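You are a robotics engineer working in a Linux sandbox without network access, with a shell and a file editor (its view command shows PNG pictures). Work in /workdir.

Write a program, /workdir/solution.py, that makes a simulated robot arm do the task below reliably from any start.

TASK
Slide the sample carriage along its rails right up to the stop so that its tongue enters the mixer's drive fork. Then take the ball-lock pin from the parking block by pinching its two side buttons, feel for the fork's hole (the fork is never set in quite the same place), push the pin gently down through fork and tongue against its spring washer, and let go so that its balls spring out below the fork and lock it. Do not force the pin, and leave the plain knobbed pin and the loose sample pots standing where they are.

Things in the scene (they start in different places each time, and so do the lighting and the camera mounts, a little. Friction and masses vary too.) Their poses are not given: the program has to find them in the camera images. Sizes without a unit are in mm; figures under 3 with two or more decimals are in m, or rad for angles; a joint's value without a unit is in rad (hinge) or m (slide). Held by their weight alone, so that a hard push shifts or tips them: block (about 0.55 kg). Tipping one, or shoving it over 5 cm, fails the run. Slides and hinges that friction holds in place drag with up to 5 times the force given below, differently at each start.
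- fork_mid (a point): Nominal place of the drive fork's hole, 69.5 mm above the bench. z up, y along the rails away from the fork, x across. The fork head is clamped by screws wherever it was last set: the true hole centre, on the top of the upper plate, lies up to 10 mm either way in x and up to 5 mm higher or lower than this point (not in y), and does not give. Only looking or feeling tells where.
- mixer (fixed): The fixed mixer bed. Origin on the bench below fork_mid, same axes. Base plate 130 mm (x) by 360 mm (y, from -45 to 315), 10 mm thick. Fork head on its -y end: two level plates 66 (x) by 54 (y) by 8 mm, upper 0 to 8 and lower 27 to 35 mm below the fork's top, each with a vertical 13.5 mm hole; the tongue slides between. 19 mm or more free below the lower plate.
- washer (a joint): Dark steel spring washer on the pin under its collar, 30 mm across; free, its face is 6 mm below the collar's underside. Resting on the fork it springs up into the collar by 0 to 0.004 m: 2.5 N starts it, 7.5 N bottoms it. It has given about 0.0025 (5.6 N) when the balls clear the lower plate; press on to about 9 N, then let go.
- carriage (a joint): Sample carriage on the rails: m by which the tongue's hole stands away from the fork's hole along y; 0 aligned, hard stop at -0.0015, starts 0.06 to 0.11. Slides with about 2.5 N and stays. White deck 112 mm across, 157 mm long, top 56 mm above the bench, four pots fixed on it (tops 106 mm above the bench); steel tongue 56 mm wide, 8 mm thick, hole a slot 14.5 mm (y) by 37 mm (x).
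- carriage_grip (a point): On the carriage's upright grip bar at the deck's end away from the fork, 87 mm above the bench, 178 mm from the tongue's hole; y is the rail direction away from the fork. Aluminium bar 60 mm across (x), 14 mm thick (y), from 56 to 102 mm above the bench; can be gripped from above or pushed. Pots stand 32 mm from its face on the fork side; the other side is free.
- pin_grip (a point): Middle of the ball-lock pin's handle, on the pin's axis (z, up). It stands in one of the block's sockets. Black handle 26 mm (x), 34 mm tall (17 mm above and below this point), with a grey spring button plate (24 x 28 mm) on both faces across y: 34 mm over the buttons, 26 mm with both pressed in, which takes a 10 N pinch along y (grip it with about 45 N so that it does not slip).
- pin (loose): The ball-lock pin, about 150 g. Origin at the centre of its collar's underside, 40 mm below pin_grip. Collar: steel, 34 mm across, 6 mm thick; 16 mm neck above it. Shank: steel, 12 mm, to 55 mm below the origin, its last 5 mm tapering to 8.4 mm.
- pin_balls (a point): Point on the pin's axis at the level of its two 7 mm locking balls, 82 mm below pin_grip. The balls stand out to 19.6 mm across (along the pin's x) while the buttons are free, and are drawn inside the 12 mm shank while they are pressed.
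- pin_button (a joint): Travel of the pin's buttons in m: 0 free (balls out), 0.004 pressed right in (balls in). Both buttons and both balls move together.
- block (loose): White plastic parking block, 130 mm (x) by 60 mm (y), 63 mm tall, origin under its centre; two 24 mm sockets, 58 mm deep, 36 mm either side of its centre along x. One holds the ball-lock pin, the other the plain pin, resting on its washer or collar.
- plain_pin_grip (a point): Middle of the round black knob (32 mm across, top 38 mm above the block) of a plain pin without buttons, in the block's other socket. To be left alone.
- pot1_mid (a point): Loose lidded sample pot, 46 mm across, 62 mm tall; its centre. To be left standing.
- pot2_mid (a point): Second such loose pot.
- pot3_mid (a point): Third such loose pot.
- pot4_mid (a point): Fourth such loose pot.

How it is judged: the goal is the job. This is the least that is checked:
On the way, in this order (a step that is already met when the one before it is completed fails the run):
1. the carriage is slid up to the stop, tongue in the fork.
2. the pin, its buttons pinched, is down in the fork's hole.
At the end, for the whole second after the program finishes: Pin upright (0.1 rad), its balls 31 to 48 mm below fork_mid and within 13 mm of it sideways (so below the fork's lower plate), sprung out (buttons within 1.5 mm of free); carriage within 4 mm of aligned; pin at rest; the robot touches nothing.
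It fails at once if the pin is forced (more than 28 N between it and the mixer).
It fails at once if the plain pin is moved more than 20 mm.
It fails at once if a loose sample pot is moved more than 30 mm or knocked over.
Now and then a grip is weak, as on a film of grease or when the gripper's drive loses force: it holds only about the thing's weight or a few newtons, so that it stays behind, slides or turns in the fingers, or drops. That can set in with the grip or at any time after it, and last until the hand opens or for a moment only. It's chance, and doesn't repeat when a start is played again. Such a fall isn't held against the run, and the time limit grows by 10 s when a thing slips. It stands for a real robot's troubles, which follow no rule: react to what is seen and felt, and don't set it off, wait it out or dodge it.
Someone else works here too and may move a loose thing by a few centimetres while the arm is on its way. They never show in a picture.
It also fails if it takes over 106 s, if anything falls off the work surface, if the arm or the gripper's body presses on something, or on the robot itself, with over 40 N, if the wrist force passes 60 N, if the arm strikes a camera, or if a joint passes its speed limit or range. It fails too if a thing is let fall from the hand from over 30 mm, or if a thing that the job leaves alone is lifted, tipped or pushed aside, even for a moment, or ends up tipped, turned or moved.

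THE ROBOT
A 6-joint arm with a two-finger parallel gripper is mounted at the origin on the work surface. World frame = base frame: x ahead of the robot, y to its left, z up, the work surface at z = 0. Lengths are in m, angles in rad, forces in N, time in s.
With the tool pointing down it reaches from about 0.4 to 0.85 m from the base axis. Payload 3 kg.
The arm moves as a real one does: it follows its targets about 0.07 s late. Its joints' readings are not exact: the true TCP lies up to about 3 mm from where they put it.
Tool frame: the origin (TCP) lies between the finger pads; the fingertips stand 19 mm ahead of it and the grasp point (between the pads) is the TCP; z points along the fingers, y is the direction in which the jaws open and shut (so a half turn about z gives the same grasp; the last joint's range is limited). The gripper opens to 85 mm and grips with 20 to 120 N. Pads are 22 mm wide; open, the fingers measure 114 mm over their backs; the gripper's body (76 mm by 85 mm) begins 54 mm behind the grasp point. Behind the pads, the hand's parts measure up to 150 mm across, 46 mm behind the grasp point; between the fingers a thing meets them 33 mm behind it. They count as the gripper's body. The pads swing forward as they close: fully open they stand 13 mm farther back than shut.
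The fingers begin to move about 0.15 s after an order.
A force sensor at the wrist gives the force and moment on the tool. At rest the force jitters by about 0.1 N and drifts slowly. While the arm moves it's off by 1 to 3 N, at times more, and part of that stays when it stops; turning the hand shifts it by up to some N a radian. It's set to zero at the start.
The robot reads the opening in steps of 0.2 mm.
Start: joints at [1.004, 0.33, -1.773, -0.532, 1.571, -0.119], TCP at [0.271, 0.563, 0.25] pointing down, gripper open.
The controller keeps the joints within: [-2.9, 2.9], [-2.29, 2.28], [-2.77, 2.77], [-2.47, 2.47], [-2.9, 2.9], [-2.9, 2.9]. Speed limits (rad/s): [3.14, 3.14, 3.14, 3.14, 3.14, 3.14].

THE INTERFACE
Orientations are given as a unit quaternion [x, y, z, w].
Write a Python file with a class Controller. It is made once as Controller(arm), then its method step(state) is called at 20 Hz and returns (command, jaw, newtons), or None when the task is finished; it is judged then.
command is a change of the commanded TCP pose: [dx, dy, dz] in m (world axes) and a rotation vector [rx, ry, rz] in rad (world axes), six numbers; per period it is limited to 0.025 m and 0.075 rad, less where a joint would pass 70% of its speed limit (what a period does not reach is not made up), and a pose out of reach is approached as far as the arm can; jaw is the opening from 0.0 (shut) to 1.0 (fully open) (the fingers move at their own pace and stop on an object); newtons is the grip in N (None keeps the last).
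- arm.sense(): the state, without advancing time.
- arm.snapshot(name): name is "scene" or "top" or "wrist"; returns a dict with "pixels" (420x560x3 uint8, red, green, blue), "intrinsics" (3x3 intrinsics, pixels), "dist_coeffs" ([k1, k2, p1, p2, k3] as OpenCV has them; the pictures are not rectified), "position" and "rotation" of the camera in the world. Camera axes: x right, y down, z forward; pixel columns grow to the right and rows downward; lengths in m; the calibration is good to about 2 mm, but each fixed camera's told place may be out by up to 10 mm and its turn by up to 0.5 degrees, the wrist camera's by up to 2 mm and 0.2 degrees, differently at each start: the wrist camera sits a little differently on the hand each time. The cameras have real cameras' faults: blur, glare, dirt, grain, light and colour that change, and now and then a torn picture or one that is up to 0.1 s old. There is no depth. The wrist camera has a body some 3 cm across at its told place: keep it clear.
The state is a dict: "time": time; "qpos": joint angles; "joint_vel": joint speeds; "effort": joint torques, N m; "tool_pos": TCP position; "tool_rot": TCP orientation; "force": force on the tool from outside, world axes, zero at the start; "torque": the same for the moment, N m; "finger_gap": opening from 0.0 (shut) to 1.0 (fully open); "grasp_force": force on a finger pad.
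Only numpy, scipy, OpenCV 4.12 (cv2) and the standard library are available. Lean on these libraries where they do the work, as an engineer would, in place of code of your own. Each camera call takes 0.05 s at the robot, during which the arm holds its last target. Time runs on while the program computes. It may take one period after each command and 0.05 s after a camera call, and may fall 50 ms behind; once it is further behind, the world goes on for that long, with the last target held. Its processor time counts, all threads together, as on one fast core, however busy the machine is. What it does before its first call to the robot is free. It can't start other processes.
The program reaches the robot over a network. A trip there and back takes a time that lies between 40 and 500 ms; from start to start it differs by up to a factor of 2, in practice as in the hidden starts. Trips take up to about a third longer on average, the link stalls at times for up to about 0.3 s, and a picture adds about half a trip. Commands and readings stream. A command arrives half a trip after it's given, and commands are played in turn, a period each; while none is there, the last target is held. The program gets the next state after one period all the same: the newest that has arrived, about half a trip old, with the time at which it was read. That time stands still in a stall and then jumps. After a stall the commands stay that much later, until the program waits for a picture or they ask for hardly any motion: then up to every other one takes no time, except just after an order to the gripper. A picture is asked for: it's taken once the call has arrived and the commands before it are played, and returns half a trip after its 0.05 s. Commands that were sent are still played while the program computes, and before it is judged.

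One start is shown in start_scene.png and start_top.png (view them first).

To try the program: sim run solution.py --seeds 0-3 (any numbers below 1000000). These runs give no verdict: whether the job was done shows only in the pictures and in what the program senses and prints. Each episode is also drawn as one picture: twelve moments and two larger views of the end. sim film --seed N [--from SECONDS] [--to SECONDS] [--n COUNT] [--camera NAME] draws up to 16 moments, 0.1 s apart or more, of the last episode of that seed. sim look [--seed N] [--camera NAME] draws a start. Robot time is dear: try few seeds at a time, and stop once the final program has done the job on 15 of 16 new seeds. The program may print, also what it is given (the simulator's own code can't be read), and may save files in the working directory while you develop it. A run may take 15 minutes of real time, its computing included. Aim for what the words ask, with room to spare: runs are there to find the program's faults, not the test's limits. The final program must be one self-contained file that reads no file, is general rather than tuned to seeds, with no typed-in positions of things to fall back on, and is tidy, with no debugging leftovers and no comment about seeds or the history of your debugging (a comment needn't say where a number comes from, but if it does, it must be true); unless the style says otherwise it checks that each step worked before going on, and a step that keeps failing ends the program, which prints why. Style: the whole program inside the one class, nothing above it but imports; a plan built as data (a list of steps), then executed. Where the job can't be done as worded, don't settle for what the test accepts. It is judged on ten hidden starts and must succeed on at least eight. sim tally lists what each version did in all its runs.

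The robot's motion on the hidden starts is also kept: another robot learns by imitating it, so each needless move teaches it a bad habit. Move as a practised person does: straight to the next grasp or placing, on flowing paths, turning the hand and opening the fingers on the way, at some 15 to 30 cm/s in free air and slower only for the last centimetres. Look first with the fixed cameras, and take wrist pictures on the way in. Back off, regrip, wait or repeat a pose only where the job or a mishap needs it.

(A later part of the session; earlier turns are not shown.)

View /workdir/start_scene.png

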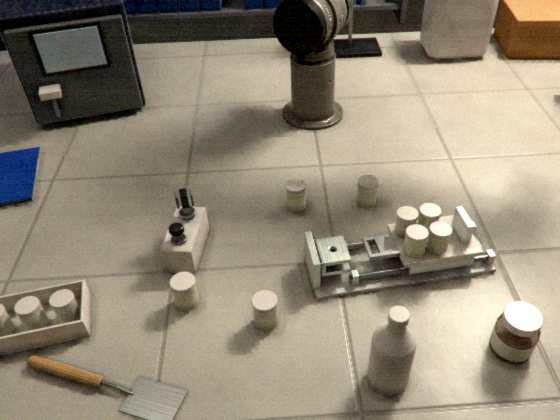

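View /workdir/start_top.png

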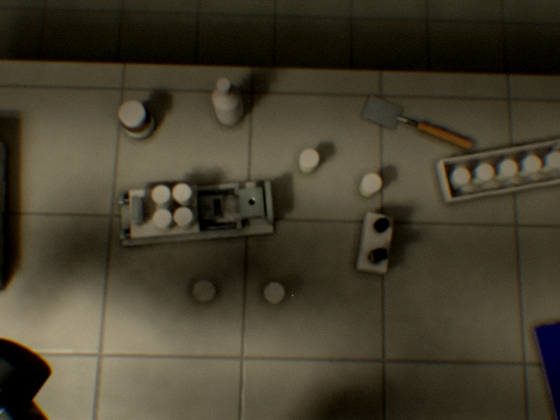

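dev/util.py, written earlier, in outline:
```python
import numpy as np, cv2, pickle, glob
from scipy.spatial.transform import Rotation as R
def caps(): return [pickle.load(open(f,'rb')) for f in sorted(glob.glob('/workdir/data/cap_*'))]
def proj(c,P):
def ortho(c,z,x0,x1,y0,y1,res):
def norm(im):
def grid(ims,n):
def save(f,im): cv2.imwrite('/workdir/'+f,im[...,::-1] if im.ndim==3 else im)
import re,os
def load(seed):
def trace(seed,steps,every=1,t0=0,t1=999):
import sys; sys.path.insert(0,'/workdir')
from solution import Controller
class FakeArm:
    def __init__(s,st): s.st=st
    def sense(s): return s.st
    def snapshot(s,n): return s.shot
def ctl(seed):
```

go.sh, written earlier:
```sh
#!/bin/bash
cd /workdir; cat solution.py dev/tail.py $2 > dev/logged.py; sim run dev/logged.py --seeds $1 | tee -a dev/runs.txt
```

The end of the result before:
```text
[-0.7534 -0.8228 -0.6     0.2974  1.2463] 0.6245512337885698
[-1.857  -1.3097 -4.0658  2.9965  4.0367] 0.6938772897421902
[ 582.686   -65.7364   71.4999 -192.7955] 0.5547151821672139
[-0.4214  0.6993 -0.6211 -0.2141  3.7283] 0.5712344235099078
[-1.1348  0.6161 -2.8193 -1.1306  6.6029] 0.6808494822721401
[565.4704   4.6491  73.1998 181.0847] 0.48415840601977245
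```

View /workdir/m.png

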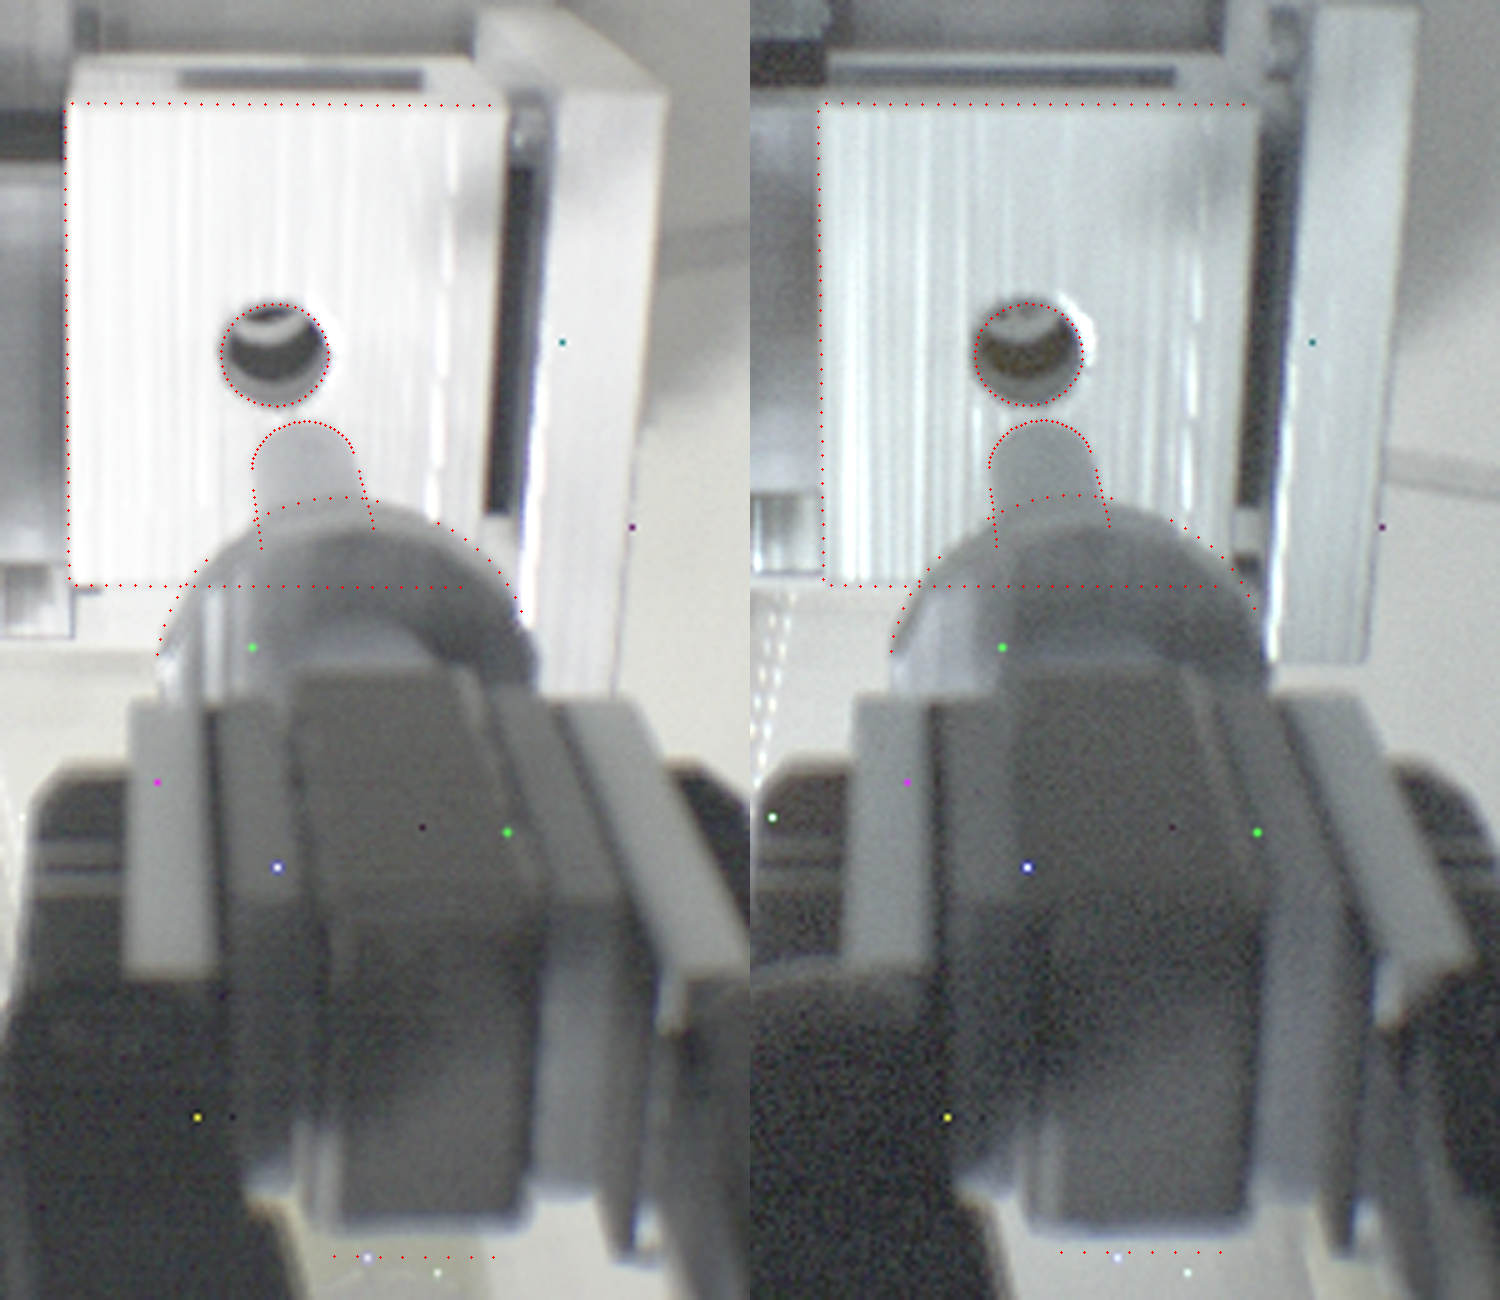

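```bash
cd /workdir/dev; python3 -c "
from util import *
log,pics=pickle.load(open('../data/scan.pkl','rb'))
for p in pics[::2]:
    Rt=R.from_quat(p['st']['tool_rot']); print(Rt.inv().apply(p['position']-p['st']['tool_pos'])*1e3,(Rt.inv()*R.from_quat(p['rotation'])).as_rotvec())
"; ./go.sh 1-4
```

```text
[  84.9473  -16.4891 -123.1736] [-0.2628 -0.2614  1.5533]
[  85.1165  -16.5372 -122.8455] [-0.2627 -0.2614  1.5534]
[  84.9578  -16.4898 -122.7339] [-0.2634 -0.2618  1.5532]
[  84.9473  -16.4873 -123.1701] [-0.2628 -0.2614  1.5533]
[  84.9501  -16.3584 -123.5811] [-0.2633 -0.261   1.5534]
[  85.0038  -16.7051 -122.8757] [-0.2629 -0.2619  1.5532]
[  85.385   -15.6229 -124.4132] [-0.2635 -0.259   1.5549]
[  84.9322  -16.5029 -123.1534] [-0.2628 -0.2615  1.5532]
[  84.9455  -16.4902 -123.1684] [-0.2628 -0.2614  1.5533]
[  84.9442  -16.4865 -123.1569] [-0.2629 -0.2615  1.5533]
seed 1: ran (24.78 s, 0.4 s of it while the program computed)
  peaks (forces smoothed over 0.04 s; joint_speed as a share of its limit): {'wrist_N': 35.42, 'joint_speed': 0.19}
  printed:
    /workdir/data/run_1799218372406807805.pkl
    0.0 survey [0.5491 0.0895 0.     0.1784] [ 0.5682  0.0762 -0.      0.185 ] 0.0746 0.0719 [ 0.5299 -0.2769  0.109   0.0873]
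    3.3 carriage [ 0.5544  0.078  -0.0006  0.182 ] 0.3265 0.5757
    7.0 push 12.1958 0.0026
    8.5 tongue [ 0.5672  0.0027 -0.0012  0.1803] 0.4982 [0.5651 0.0037 0.0714 0.1808] 0.7679 -0.0014
    11.0 handle [ 0.5333 -0.2858  0.1078 -0.053 ] 0.6675 0.5084
    13.1 pinch [ 0.0002  0.0006 -0.0007  0.      0.    ] 24.6878 50.3972 [-0.1048  0.06    1.7666]
    15.5 hole [ 0.5674  0.003  -0.0003  0.1804] 0.4417 [0.5659 0.0047 0.0734 0.1781] 0.4940 [-0.0002 -0.     -0.     -0.    ] 0.4428
    15.5 seat [ 0.0001  0.001   0.0002 -0.0001  0.0021] 0.5729
    21.7 press 0.0535 [-0.9924  0.2592 11.7888] [-0. -0.]
    23.1 s: done.
seed 2: ran (25.77 s, 0.39 s of it while the program computed)
  peaks (forces smoothed over 0.04 s; joint_speed as a share of its limit): {'wrist_N': 37.71, 'joint_speed': 0.2}
  printed:
    /workdir/data/run_1799218372400402060.pkl
    0.0 survey [ 0.5772  0.032   0.     -0.1668] [ 0.5653  0.0339 -0.     -0.1619] 0.0903 0.0893 [ 0.506 -0.308  0.109  0.   ]
    3.8 carriage [ 0.5668  0.0261 -0.0005 -0.1623] 0.3134 0.4589
    7.2 push 4.6709 -0.0012
    8.6 tongue [ 0.551  -0.0633 -0.0013 -0.1663] 0.5504 [ 0.5593 -0.059   0.0731 -0.1679] 0.4079 -0.0056
    11.1 handle [ 0.4983 -0.3089  0.1076 -0.052 ] 0.7033 0.4836
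    13.2 pinch [-0.0002 -0.0003 -0.0006  0.      0.    ] 24.6878 50.5679 [0.1325 0.9289 1.0802]
    15.4 hole [ 0.551  -0.0631 -0.0013 -0.1671] 0.4824 [ 0.5572 -0.0624  0.0677 -0.1689] 0.4057 [ 0.     -0.0001  0.      0.0004] 0.4554
    15.4 seat [-0.0008 -0.0007 -0.0005 -0.0016  0.0045] 0.3792
    22.6 press 0.0549 [-2.9769  1.6788 11.1867] [-0.0013  0.0002]
    24.0 s: done.
seed 3: ran (25.0 s, 0.41 s of it while the program computed)
  peaks (forces smoothed over 0.04 s; joint_speed as a share of its limit): {'wrist_N': 32.58, 'joint_speed': 0.24}
  printed:
    /workdir/data/run_1799218372406403275.pkl
    0.0 survey [ 0.5432 -0.0074  0.      0.0321] [ 0.5491 -0.0036 -0.      0.0352] 0.0649 0.0629 [ 0.438 -0.284  0.109  0.   ]
    3.7 carriage [ 0.5412 -0.0037 -0.0003  0.0345] 0.3247 0.5322
    7.5 push 12.1885 -0.0000
    8.9 tongue [ 0.543  -0.0691  0.0003  0.0303] 0.5639 [ 0.5404 -0.0689  0.0666  0.0321] 0.6468 -0.0003
    11.1 handle [ 0.4384 -0.2761  0.1093  0.1726] 0.6163 0.5359
    13.3 pinch [-0.0001  0.0001 -0.0007  0.      0.    ] 24.6878 50.1888 [0.2725 0.5592 2.8336]
    15.4 hole [ 0.5428 -0.0691  0.0002  0.0302] 0.5387 [ 0.5414 -0.0673  0.0697  0.031 ] 0.4643 [-0.0001  0.0001 -0.     -0.0001] 0.4724
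    15.4 seat [-0.0002 -0.0004 -0.0008  0.0003  0.004 ] 0.5287
    21.8 press 0.0523 [-0.7714 -1.8583 12.2346] [ 0.     -0.0002]
    23.2 s: done.
seed 4: ran (24.63 s, 0.37 s of it while the program computed)
  peaks (forces smoothed over 0.04 s; joint_speed as a share of its limit): {'wrist_N': 34.26, 'joint_speed': 0.41}
  printed:
    /workdir/data/run_1799218372430412452.pkl
    0.0 survey [ 0.6041  0.0497  0.     -0.1762] [ 0.5972  0.0523  0.     -0.1692] 0.0883 0.0921 [ 0.4352 -0.2733  0.109   0.2618]
    3.6 carriage [ 0.6112  0.0473 -0.0014 -0.1574] 0.2850 0.4204
    7.2 push 9.1933 -0.0011
    8.7 tongue [ 0.5944 -0.0425 -0.0007 -0.1712] 0.4910 [ 0.591  -0.0409  0.0691 -0.1676] 0.7451 -0.0011
    11.0 handle [ 0.4418 -0.2767  0.1083  0.7392] 0.6244 0.4560
    13.4 pinch [-0.0003  0.     -0.0007  0.      0.    ] 24.6878 50.2529 [ 0.1229 -0.3233  2.2877]
    15.7 hole [ 0.5941 -0.0425 -0.0009 -0.1721] 0.4341 [ 0.592  -0.04    0.0716 -0.1688] 0.5737 [-0.      0.0001  0.     -0.0028] 0.4797
    15.7 seat [-0.0011 -0.0004 -0.0008  0.0012  0.0013] 0.5847
    21.5 press 0.0519 [-1.2207 -0.3336 10.9701] [-0. -0.]
    22.9 s: done.
seed 1 drawn, picture: /workdir/pics/film_25_1.png
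seed 2 drawn, picture: /workdir/pics/film_25_2.png
seed 3 drawn, picture: /workdir/pics/film_25_3.png
seed 4 drawn, picture: /workdir/pics/film_25_4.png
4 run
```

```bash
cd /workdir/dev; python3 -c "
from util import *
trace(2,['push','check'],2,4.5,8.2); trace(2,['feel','press','let'],3)
ims=[]
for s in (1,2,3,4):
    c,W,N,log=ctl(s); v=W[4]
    ims.append(draw(v,[c.place(c.fork_edges,N['tongue'][0][2])[0]],(410,130,150,150),3))
for s in (1,2,3,4):
    c,W,N,log=ctl(s); v=W[6]
    ims.append(draw(v,[c.held(v,c.held_edges,N['seat'][0][0])[0],c.place(c.fork_edges,N['hole'][0][2])[0]],(240,135,150,150),3))
for s in (1,2,3,4):
    c,W,N,log=ctl(s); v=W[5]
    ims.append(draw(v,[c.place(c.handle_edges,N['handle'][0][0])[0]],(240,180,150,150),3))
for s in (1,2,3,4):
    c,W,N,log=ctl(s); v=W[7]
    ims.append(draw(v,[],(240,170,150,150),3))
save('m.png',grid(ims,4))
"
```

View /workdir/m.png

```text
4.60 push  z151.0 [ 3.40  1.66 49.63] [-0.09 -0.38  1.89] [ 0.01 -0.04 -0.02] 0 0.0 0.0
4.70 push  z133.1 [ 3.86  1.92 56.55] [-0.72 -1.24  1.93] [0.00 0.00 0.00] 0 0.0 0.0
4.80 push  z116.6 [ 3.80  2.48 56.40] [-0.05  0.36 -0.44] [ 0.00 -0.00 -0.01] 0 0.0 0.0
4.91 push  z105.1 [ 3.79  4.59 48.30] [-0.93 -1.46 -0.79] [ 0.01 -0.01 -0.02] 0 0.0 0.0
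5.00 push  z100.2 [ 4.02  8.82 36.62] [-1.73 -1.20 -2.90] [ 0.00 -0.01 -0.01] 0 0.0 0.0
5.10 push  z99.5 [ 4.24 13.60 20.65] [ 0.42 -1.44 -2.05] [ 0.00 -0.01 -0.00] 0 0.0 0.0
5.17 push  z99.5 [ 4.61 18.17 10.93] [-0.86 -1.24 -2.17] [-0.00 -0.01 -0.01] 0 0.0 0.0
5.28 push  z99.5 [ 4.81 22.34  4.14] [-0.56 -0.15 -0.26] [ 0.02 -0.00 -0.01] 0 0.0 0.0
5.41 push  z99.5 [ 4.50 24.76  0.22] [-1.67  0.76 -0.12] [ 0.00 -0.01 -0.00] 0 0.0 0.0
5.50 push  z99.5 [ 4.25 29.41 -3.02] [-1.90 -0.29 -0.67] [ 0.02 -0.02 -0.01] 0 0.0 0.0
5.60 push  z99.5 [ 4.51 33.69 -3.36] [ 2.38  6.15 -4.64] [ 0.99 -0.61  0.02] 0 -0.0 2.8
5.71 push  z99.5 [ 4.66 35.13 -2.43] [ 0.52  4.27 -4.64] [ 0.92 -0.02 -0.03] 0 -0.0 2.3
5.78 push  z99.5 [ 5.47 38.95 -1.67] [-1.27  4.00 -3.40] [ 0.94  0.11 -0.04] 0 -0.0 2.3
5.90 push  z99.5 [ 4.88 34.63 -1.21] [-1.52  3.35 -4.05] [ 0.94  0.22 -0.05] 0 -0.0 2.3
5.97 push  z99.5 [ 4.81 34.29 -1.19] [-3.71  5.36 -4.00] [ 0.95  0.32 -0.05] 0 -0.0 2.3
6.11 push  z99.5 [ 3.16 24.31 -1.15] [-3.60  4.54 -3.18] [ 0.94  0.44 -0.05] 0 -0.0 2.3
6.20 push  z99.5 [ 2.37 19.29 -1.10] [-3.12  4.93 -3.34] [ 0.90  0.47 -0.05] 0 -0.0 2.2
6.28 push  z99.5 [ 1.75 15.31 -1.06] [-3.63  2.85 -2.83] [ 0.89  0.48 -0.06] 0 -0.0 2.2
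6.39 push  z99.5 [ 0.69  8.78 -1.02] [-3.85  4.51 -3.61] [ 0.87  0.49 -0.06] 0 -0.0 2.1
6.50 push  z99.5 [-0.07  4.08 -1.00] [-3.48  3.67 -2.46] [ 0.85  0.47 -0.06] 0 -0.0 2.1
6.59 push  z99.5 [-0.30  2.55 -0.98] [-3.47  3.77 -2.65] [ 0.83  0.45 -0.06] 0 -0.0 2.0
6.71 push  z99.5 [-0.32  2.33 -0.97] [-3.06  4.08 -2.76] [ 0.83  0.45 -0.06] 0 -0.0 2.0
6.79 push  z99.5 [-0.19  3.19 -0.97] [-2.99  4.34 -2.72] [ 0.85  0.42 -0.06] 0 -0.0 2.0
6.91 push  z99.5 [-0.18  3.30 -0.97] [-3.17  4.32 -2.38] [ 0.85  0.38 -0.05] 0 -0.0 2.1
6.97 push  z99.5 [-0.18  3.28 -0.97] [-3.04  4.16 -2.64] [ 0.84  0.40 -0.05] 0 -0.0 2.1
7.09 push  z99.5 [-0.23  3.03 -0.97] [-3.26  4.12 -2.61] [ 0.84  0.42 -0.05] 0 -0.0 2.1
7.18 check z99.5 [-0.29  3.13 -0.95] [ 1.22 12.25 -6.07] [ 2.32 -0.39 -0.01] 0 -0.0 6.4
7.30 check z99.9 [-0.57  1.88 -1.29] [  6.62  17.77 -10.12] [ 3.35 -1.35  0.04] 0 -0.0 9.4
7.38 check z102.0 [-1.19 -1.57 -3.32] [ 11.25  21.41 -13.60] [ 4.01 -2.20  0.10] 0 -0.0 11.5
7.51 check z109.1 [ -1.95  -5.83 -10.35] [ 16.01  24.27 -17.47] [ 4.56 -3.04  0.14] 0 -0.0 13.2
7.60 check z123.1 [ -2.35  -8.26 -24.32] [ 16.10  24.26 -19.67] [ 4.59 -3.07  0.14] 0 -0.0 13.2
7.70 check z140.8 [ -2.12  -6.91 -41.44] [  4.54  23.56 -24.27] [ 4.51 -0.97 -0.01] 0 -0.0 11.8
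7.80 check z155.8 [ -1.28   2.04 -52.50] [-1.64  0.67 -1.72] [ 0.26  0.00 -0.01] 62 -0.0 0.6
7.90 check z165.6 [  2.89  20.58 -50.07] [-2.42 -1.65 -0.21] [ 0.02 -0.02 -0.01] 62 0.0 0.0
8.00 check z172.1 [  6.88  43.84 -39.91] [-0.78 -0.25  1.40] [ 0.01 -0.03 -0.01] 62 0.0 0.0
8.11 check z177.8 [  9.08  63.66 -27.93] [0.65 0.90 2.22] [ 0.10  0.02 -0.01] 62 0.0 0.0
15.82 feel  z201.7 [-0.22  0.70  0.71] [-0.88 -0.31 -1.48] [-0.00 -0.00 -0.03] 0 24.7 50.1
15.97 feel  z197.5 [0.10 1.06 5.02] [-0.85 -0.39 -1.61] [ 0.00  0.00 -0.01] 0 24.7 50.1
16.11 feel  z188.4 [ 0.63  2.45 13.99] [-1.19 -0.43 -1.51] [ 0.00 -0.01 -0.02] 0 24.7 50.1
16.27 feel  z180.1 [ 2.43  3.08 21.35] [-0.74 -0.57 -1.52] [ 0.01  0.01 -0.00] 0 24.7 50.1
16.41 feel  z174.3 [ 3.34  3.06 20.78] [-0.04 -0.92 -1.32] [ 0.01 -0.00 -0.01] 0 24.7 50.1
16.57 feel  z169.2 [ 1.59  3.17 14.16] [-0.71 -1.20 -2.03] [-0.00 -0.00 -0.02] 0 24.7 50.1
16.70 feel  z165.9 [ 0.90  1.88 11.52] [-1.50 -0.58 -1.60] [ 0.00  0.01 -0.01] 0 24.7 50.1
16.79 feel  z165.2 [0.62 1.20 8.75] [-1.11 -0.93 -1.73] [ 0.00 -0.00 -0.01] 0 24.7 50.1
17.02 feel  z165.2 [0.19 0.37 2.17] [-0.37 -0.44 -2.04] [ 0.01  0.00 -0.01] 0 24.7 50.1
17.17 feel  z164.5 [0.22 0.21 1.95] [-1.37 -0.57 -1.68] [ 0.00 -0.00 -0.01] 0 24.7 50.1
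17.32 feel  z163.8 [0.14 0.18 2.03] [-0.82 -0.43 -1.70] [ 0.01  0.00 -0.02] 0 24.7 50.1
17.47 feel  z163.8 [0.32 0.13 2.11] [-0.89 -0.60 -1.89] [ 0.01 -0.01 -0.01] 0 24.7 50.1
17.62 feel  z162.7 [0.03 0.20 1.67] [-0.66 -0.73 -1.35] [ 0.00  0.02 -0.01] 0 24.7 50.1
17.77 feel  z162.1 [0.04 0.20 2.08] [-0.82 -0.65 -1.83] [ 0.00 -0.00 -0.02] 0 24.7 50.1
17.92 feel  z161.7 [0.32 0.13 2.09] [-0.90 -0.79 -1.51] [ 0.01 -0.00 -0.01] 0 24.7 50.1
18.06 feel  z160.5 [-0.06  0.22  1.97] [-0.73 -0.55 -1.63] [ 0.00  0.01 -0.00] 0 24.7 50.1
18.23 feel  z160.4 [0.10 0.19 2.20] [-0.72 -0.62 -0.93] [-0.00  0.03 -0.01] 0 24.7 50.1
18.36 feel  z159.6 [0.33 0.13 2.13] [-0.68 -0.55 -1.17] [ 0.00  0.02 -0.01] 0 24.7 50.1
18.52 press z156.3 [-0.03  0.22  4.52] [-0.84 -0.20 -1.66] [ 0.01 -0.01 -0.01] 0 24.7 50.1
18.66 press z153.0 [0.20 0.16 7.58] [-0.81 -0.54 -1.44] [ 0.01 -0.00 -0.01] 0 24.7 50.1
18.82 press z149.8 [0.01 0.21 7.81] [-0.79  0.04 -1.27] [ 0.02  0.08 -0.01] 0 24.7 50.1
18.97 press z146.5 [-0.09  0.25  7.61] [-3.20  0.83 -1.46] [ 0.22  0.65 -0.01] 0 24.7 50.1
18.97 press z146.1 [-0.09  0.25  8.08] [-3.20  0.83 -1.46] [ 0.22  0.65 -0.01] 0 24.7 50.1
19.27 press z142.8 [0.12 0.21 6.28] [-4.68  0.28  0.17] [ 0.25  1.03 -0.00] 0 24.7 50.1
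19.42 press z139.5 [0.20 0.21 7.38] [-4.82  0.18 -2.16] [ 0.20  1.04 -0.00] 0 24.7 49.9
19.57 press z136.8 [0.40 0.18 8.23] [-5.36  0.18 -0.77] [ 0.21  1.20 -0.01] 0 24.7 50.0
19.71 press z133.7 [0.46 0.20 8.27] [-5.25 -0.48 -0.43] [ 0.12  1.12 -0.01] 0 24.7 50.0
19.84 press z130.9 [0.50 0.22 8.25] [-4.81 -0.53 -0.57] [ 0.10  0.98 -0.01] 0 24.7 50.1
20.02 press z127.8 [0.51 0.25 8.26] [-4.54 -0.61 -0.24] [ 0.06  0.88 -0.01] 0 24.7 50.2
20.16 press z125.0 [0.48 0.27 8.21] [-3.46 -0.37 -0.44] [ 0.01  0.70 -0.01] 0 24.7 50.1
20.31 press z122.0 [0.44 0.30 8.24] [-2.56 -0.87 -0.61] [-0.05  0.50 -0.01] 0 24.7 50.1
20.47 press z119.3 [0.37 0.32 7.91] [-2.20 -0.59 -0.73] [-0.11  0.32 -0.01] 0 24.7 50.1
20.62 press z116.1 [0.30 0.34 8.01] [-1.70 -0.76 -1.49] [-0.16  0.15 -0.02] 0 24.7 50.1
20.76 press z113.6 [ 0.13 -0.07  8.17] [-1.66  0.58 -0.74] [ 0.16  0.26 -0.02] 0 24.7 50.1
20.92 press z113.6 [ 0.08 -0.11  4.80] [-1.77  0.18 -0.85] [ 0.15  0.28 -0.01] 0 24.7 50.1
21.07 press z113.2 [ 0.09 -0.11  2.14] [-1.82  0.70 -1.18] [ 0.16  0.26 -0.01] 0 24.7 50.1
21.22 press z112.0 [ 0.08 -0.11  2.09] [-1.86  0.32 -1.43] [ 0.13  0.23 -0.02] 0 24.7 50.0
21.38 press z112.0 [ 0.15 -0.12  2.12] [-2.15  0.67 -1.08] [ 0.21  0.32 -0.01] 0 24.7 50.1
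21.51 press z111.1 [ 0.36 -0.17  2.01] [-2.89  1.57 -1.01] [ 0.45  0.55 -0.01] 0 24.7 50.1
21.67 press z110.4 [ 0.10 -0.14  2.10] [-1.21 -0.03 -1.12] [ 0.12  0.06 -0.01] 0 24.7 50.1
21.82 press z109.6 [ 0.26 -0.17  2.57] [-2.13  0.73  1.99] [ 0.32  0.37 -0.01] 0 24.7 50.4
21.98 press z108.6 [ 0.27 -0.19  2.62] [-2.02  0.60  3.17] [ 0.32  0.30 -0.01] 0 24.7 50.5
22.12 press z108.2 [ 0.29 -0.22  2.45] [-2.02  0.90  4.19] [ 0.32  0.31 -0.01] 0 24.7 50.6
22.27 press z107.4 [ 0.30 -0.24  2.21] [-2.05  0.86  5.49] [ 0.32  0.27 -0.01] 0 24.7 50.7
22.43 press z106.8 [ 0.32 -0.26  2.31] [-2.16  0.88  5.77] [ 0.33  0.30 -0.01] 0 24.7 50.7
22.56 press z106.1 [ 0.36 -0.29  2.44] [-2.38  1.01  6.43] [ 0.35  0.37 -0.01] 0 24.7 50.8
22.72 let g z106.1 [ 0.59 -0.34  2.19] [-7.24  2.64 14.02] [ 0.63  1.35 -0.01] 50 24.7 51.5
22.87 let g z106.1 [ 0.91 -0.40  2.04] [-13.06   4.82  23.11] [ 1.13  2.55 -0.01] 50 24.7 52.2
23.00 let g z106.2 [ 1.01 -0.42  1.84] [-14.09   4.94  20.21] [ 1.23  2.72 -0.02] 50 25.3 33.2
23.15 let g z111.5 [ 0.26 -0.29 -4.68] [-1.07 -0.77  0.44] [-0.00  0.01 -0.01] 50 46.6 0.0
23.32 let g z128.7 [  0.14  -0.26 -22.06] [-0.83 -0.51  0.29] [ 0.00  0.01 -0.01] 50 50.0 0.0
23.46 let g z150.3 [ -0.34  -0.14 -43.47] [-0.35 -0.46  0.15] [-0.00 -0.04 -0.01] 50 50.0 0.0
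23.61 let g z163.6 [ -3.73   0.71 -46.64] [ 0.21 -0.24 -0.01] [0.02 0.02 0.00] 50 50.0 0.0
23.76 let g z166.1 [ -3.68   0.70 -28.14] [0.21 0.48 0.36] [ 0.00 -0.01 -0.01] 50 50.0 0.0
23.92 let g z166.1 [ -3.30   0.60 -10.28] [-1.61 -1.45  0.29] [ 0.01  0.01 -0.01] 50 50.0 0.0
```

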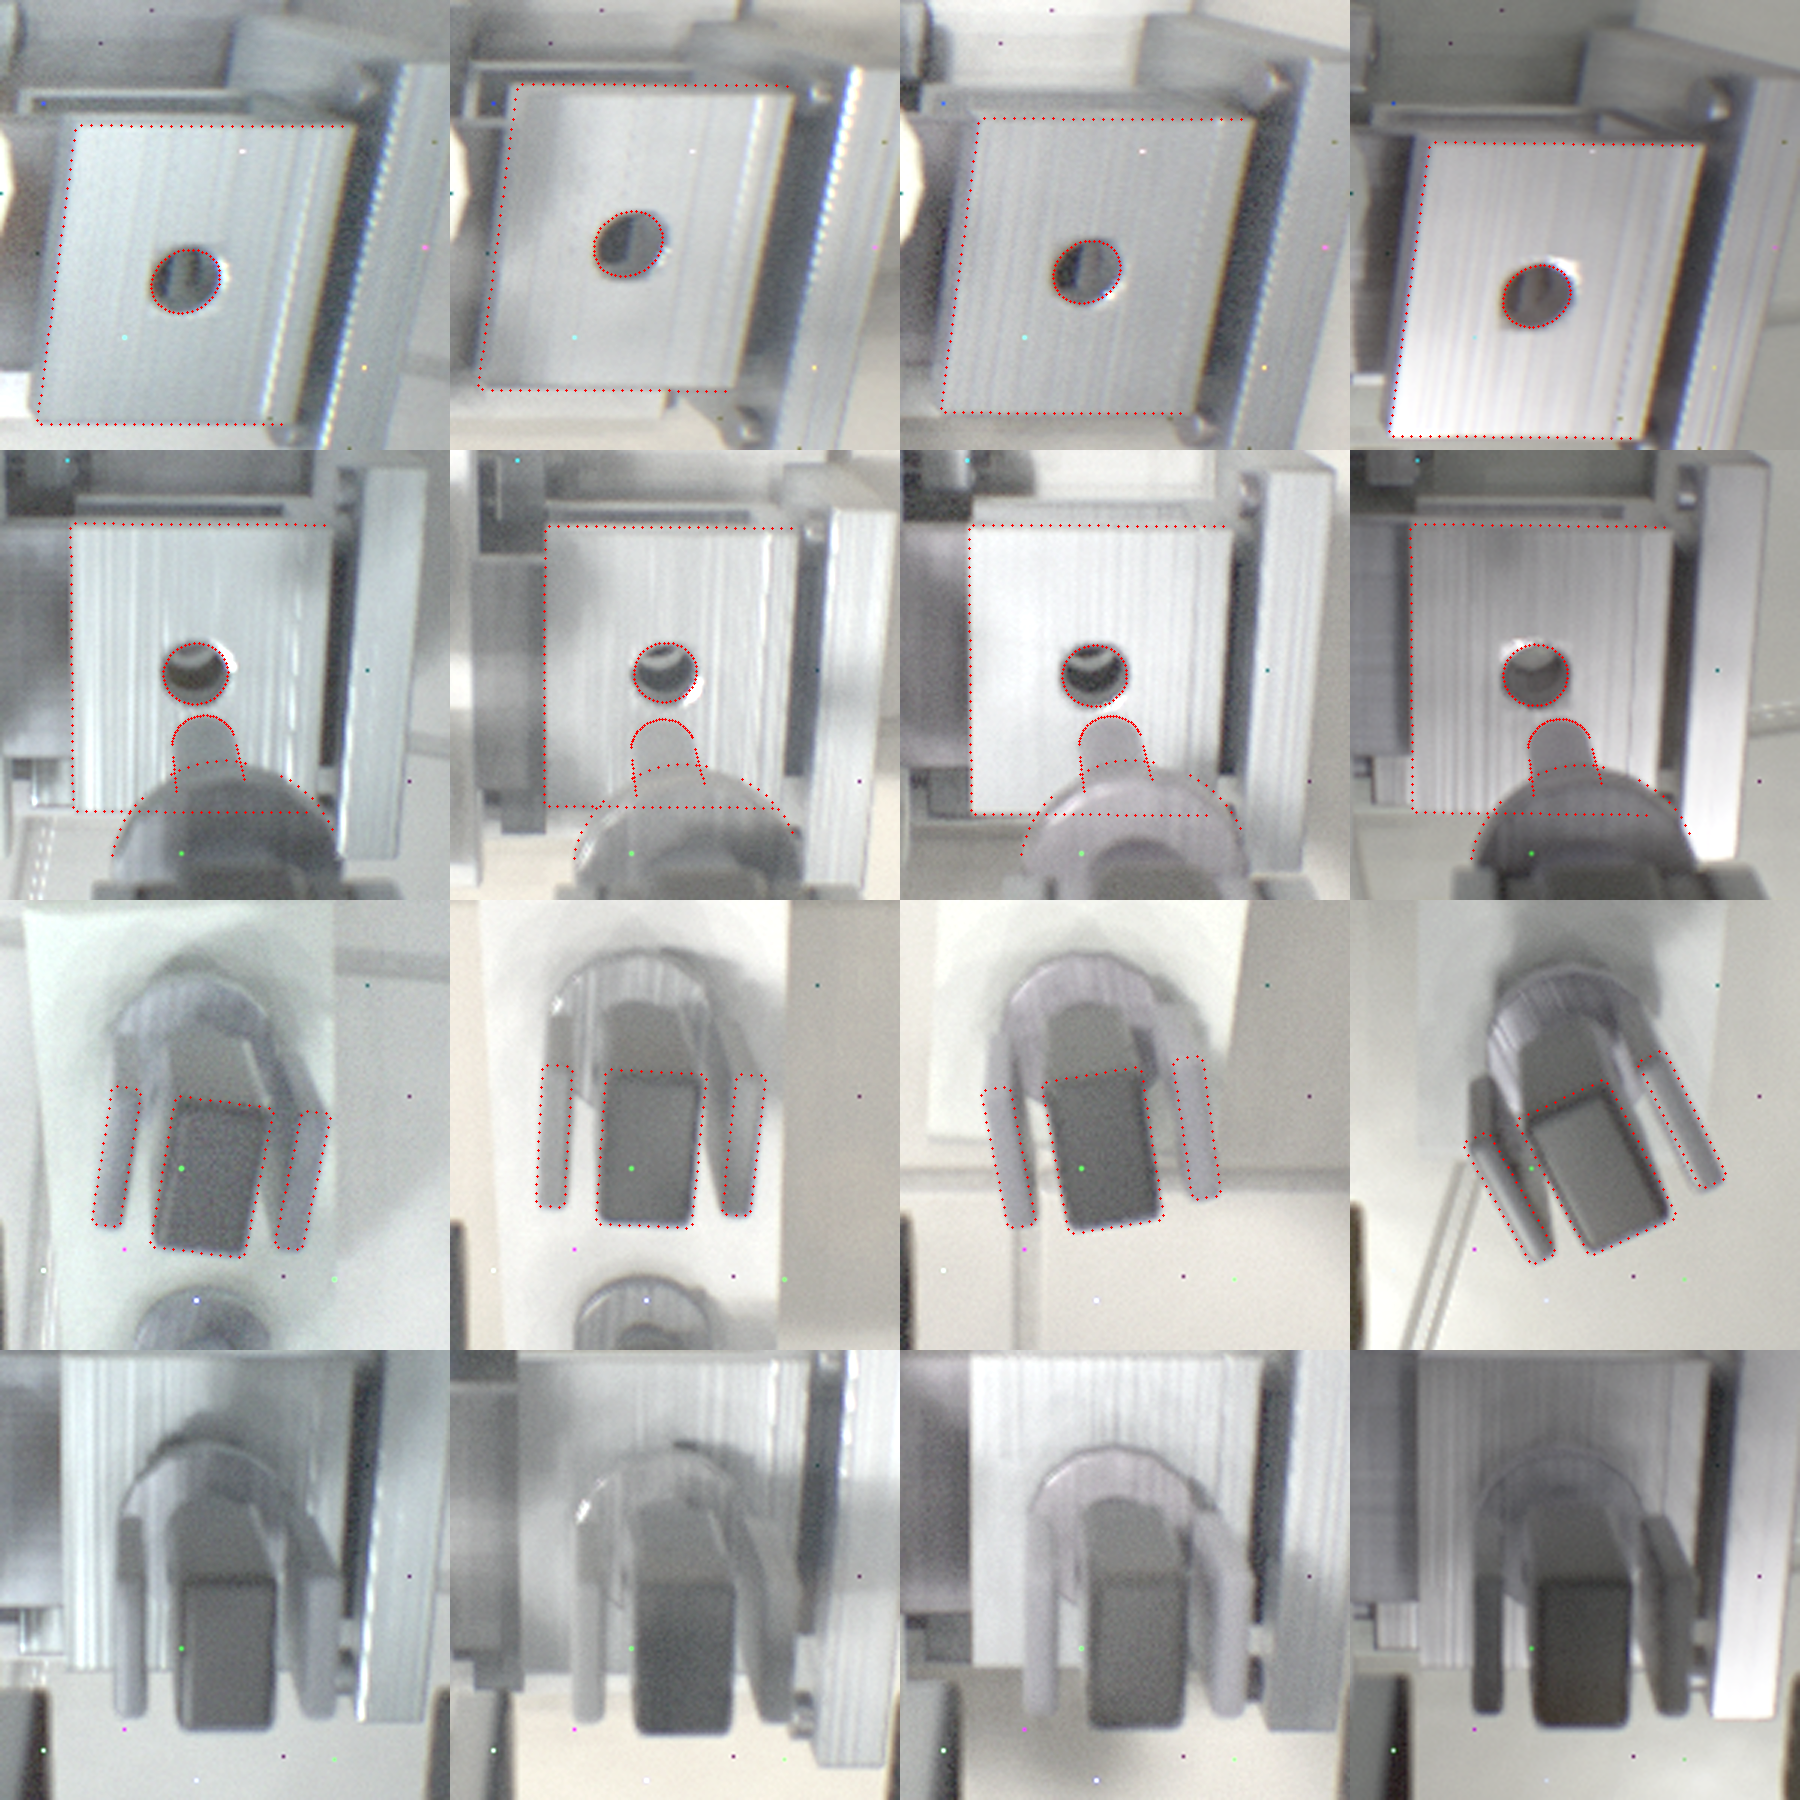

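```bash
cd /workdir/dev; cat > t6.py <<'E'
from util import *
np.set_printoptions(precision=2)
for s in map(int,sys.argv[1:]):
    c,W,N,log=ctl(s)
    if 'press' not in N: continue
    v1=[v for v in W if v.step.startswith('check')][-1]; v2=[v for v in W if v.step=='sight hole'][-1]
    P=[st for st,p,g,n in log if n.startswith('press')]; F0=np.mean([st['force'][2] for st,p,g,n in log if n.startswith('feel')][-16:-6])
    z=np.array([st['tool_pos'][2] for st in P]); F=np.array([st['force'][2] for st in P])-F0
    k=(F>3.5)&(F<6.8)&(z<z.min()+.005); z5=np.mean(z[k]+(F[k]-5)/1250)
    zg=[st for st,p,g,n in log if n.startswith('pinch')][-1]['tool_pos'][2]
    felt=z5+.051-(zg-.014)   # fork height over bench
    deck=N['hole'][-1][0]; f=N['hole'][-1][2]
    ring=c.ring(0,0,0,7,1); lids=c.deck_edges[c.deck_edges[:,2]==.106]
    r,q=c.fit([v1,v2],c.rigid(ring),f,[.01,.01,.01,1e-5])
    l,q2=c.fit([v1,v2],c.rigid(lids),deck,[.01,.01,.01,.02])
    far=np.vstack([ring,c.line((-33,-25,0),(-33,25,0),2)])
    r1=[c.fit([v],c.rigid(ring),r,[.01,.01,1e-6,1e-5])[0]-r for v in (v1,v2)]
    print(s,'felt %.1f'%(felt*1e3),'err full %.1f ring-deck %.1f ring-lids %.1f'%tuple(np.array([f[2]-deck[2]-felt,r[2]-deck[2]-felt,r[2]-l[2]-felt])*1e3),'b %.1f %.1f'%(deck[2]*1e3,l[2]*1e3),'q %.2f'%q,'travel %.1f'%((l-r)[:3]@c.axes(l[3])[1]*1e3),r1[0][:2]*1e3)
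E
python3 t6.py 1 2 3 4
```

```text
1 felt 73.6 err full 0.1 ring-deck 0.7 ring-lids 0.8 b -0.3 -0.5 q 0.64 travel -2.7 [-0.07  0.03]
2 felt 67.8 err full 1.1 ring-deck 0.7 ring-lids 0.3 b -1.3 -1.0 q 0.60 travel -2.1 [-0.03  0.18]
3 felt 70.9 err full -1.4 ring-deck -0.2 ring-lids -0.5 b 0.2 0.4 q 0.64 travel -2.4 [0.05 0.04]
4 felt 74.0 err full -1.6 ring-deck -2.2 ring-lids -1.6 b -0.9 -1.5 q 0.55 travel -2.0 [0.2  0.14]
```

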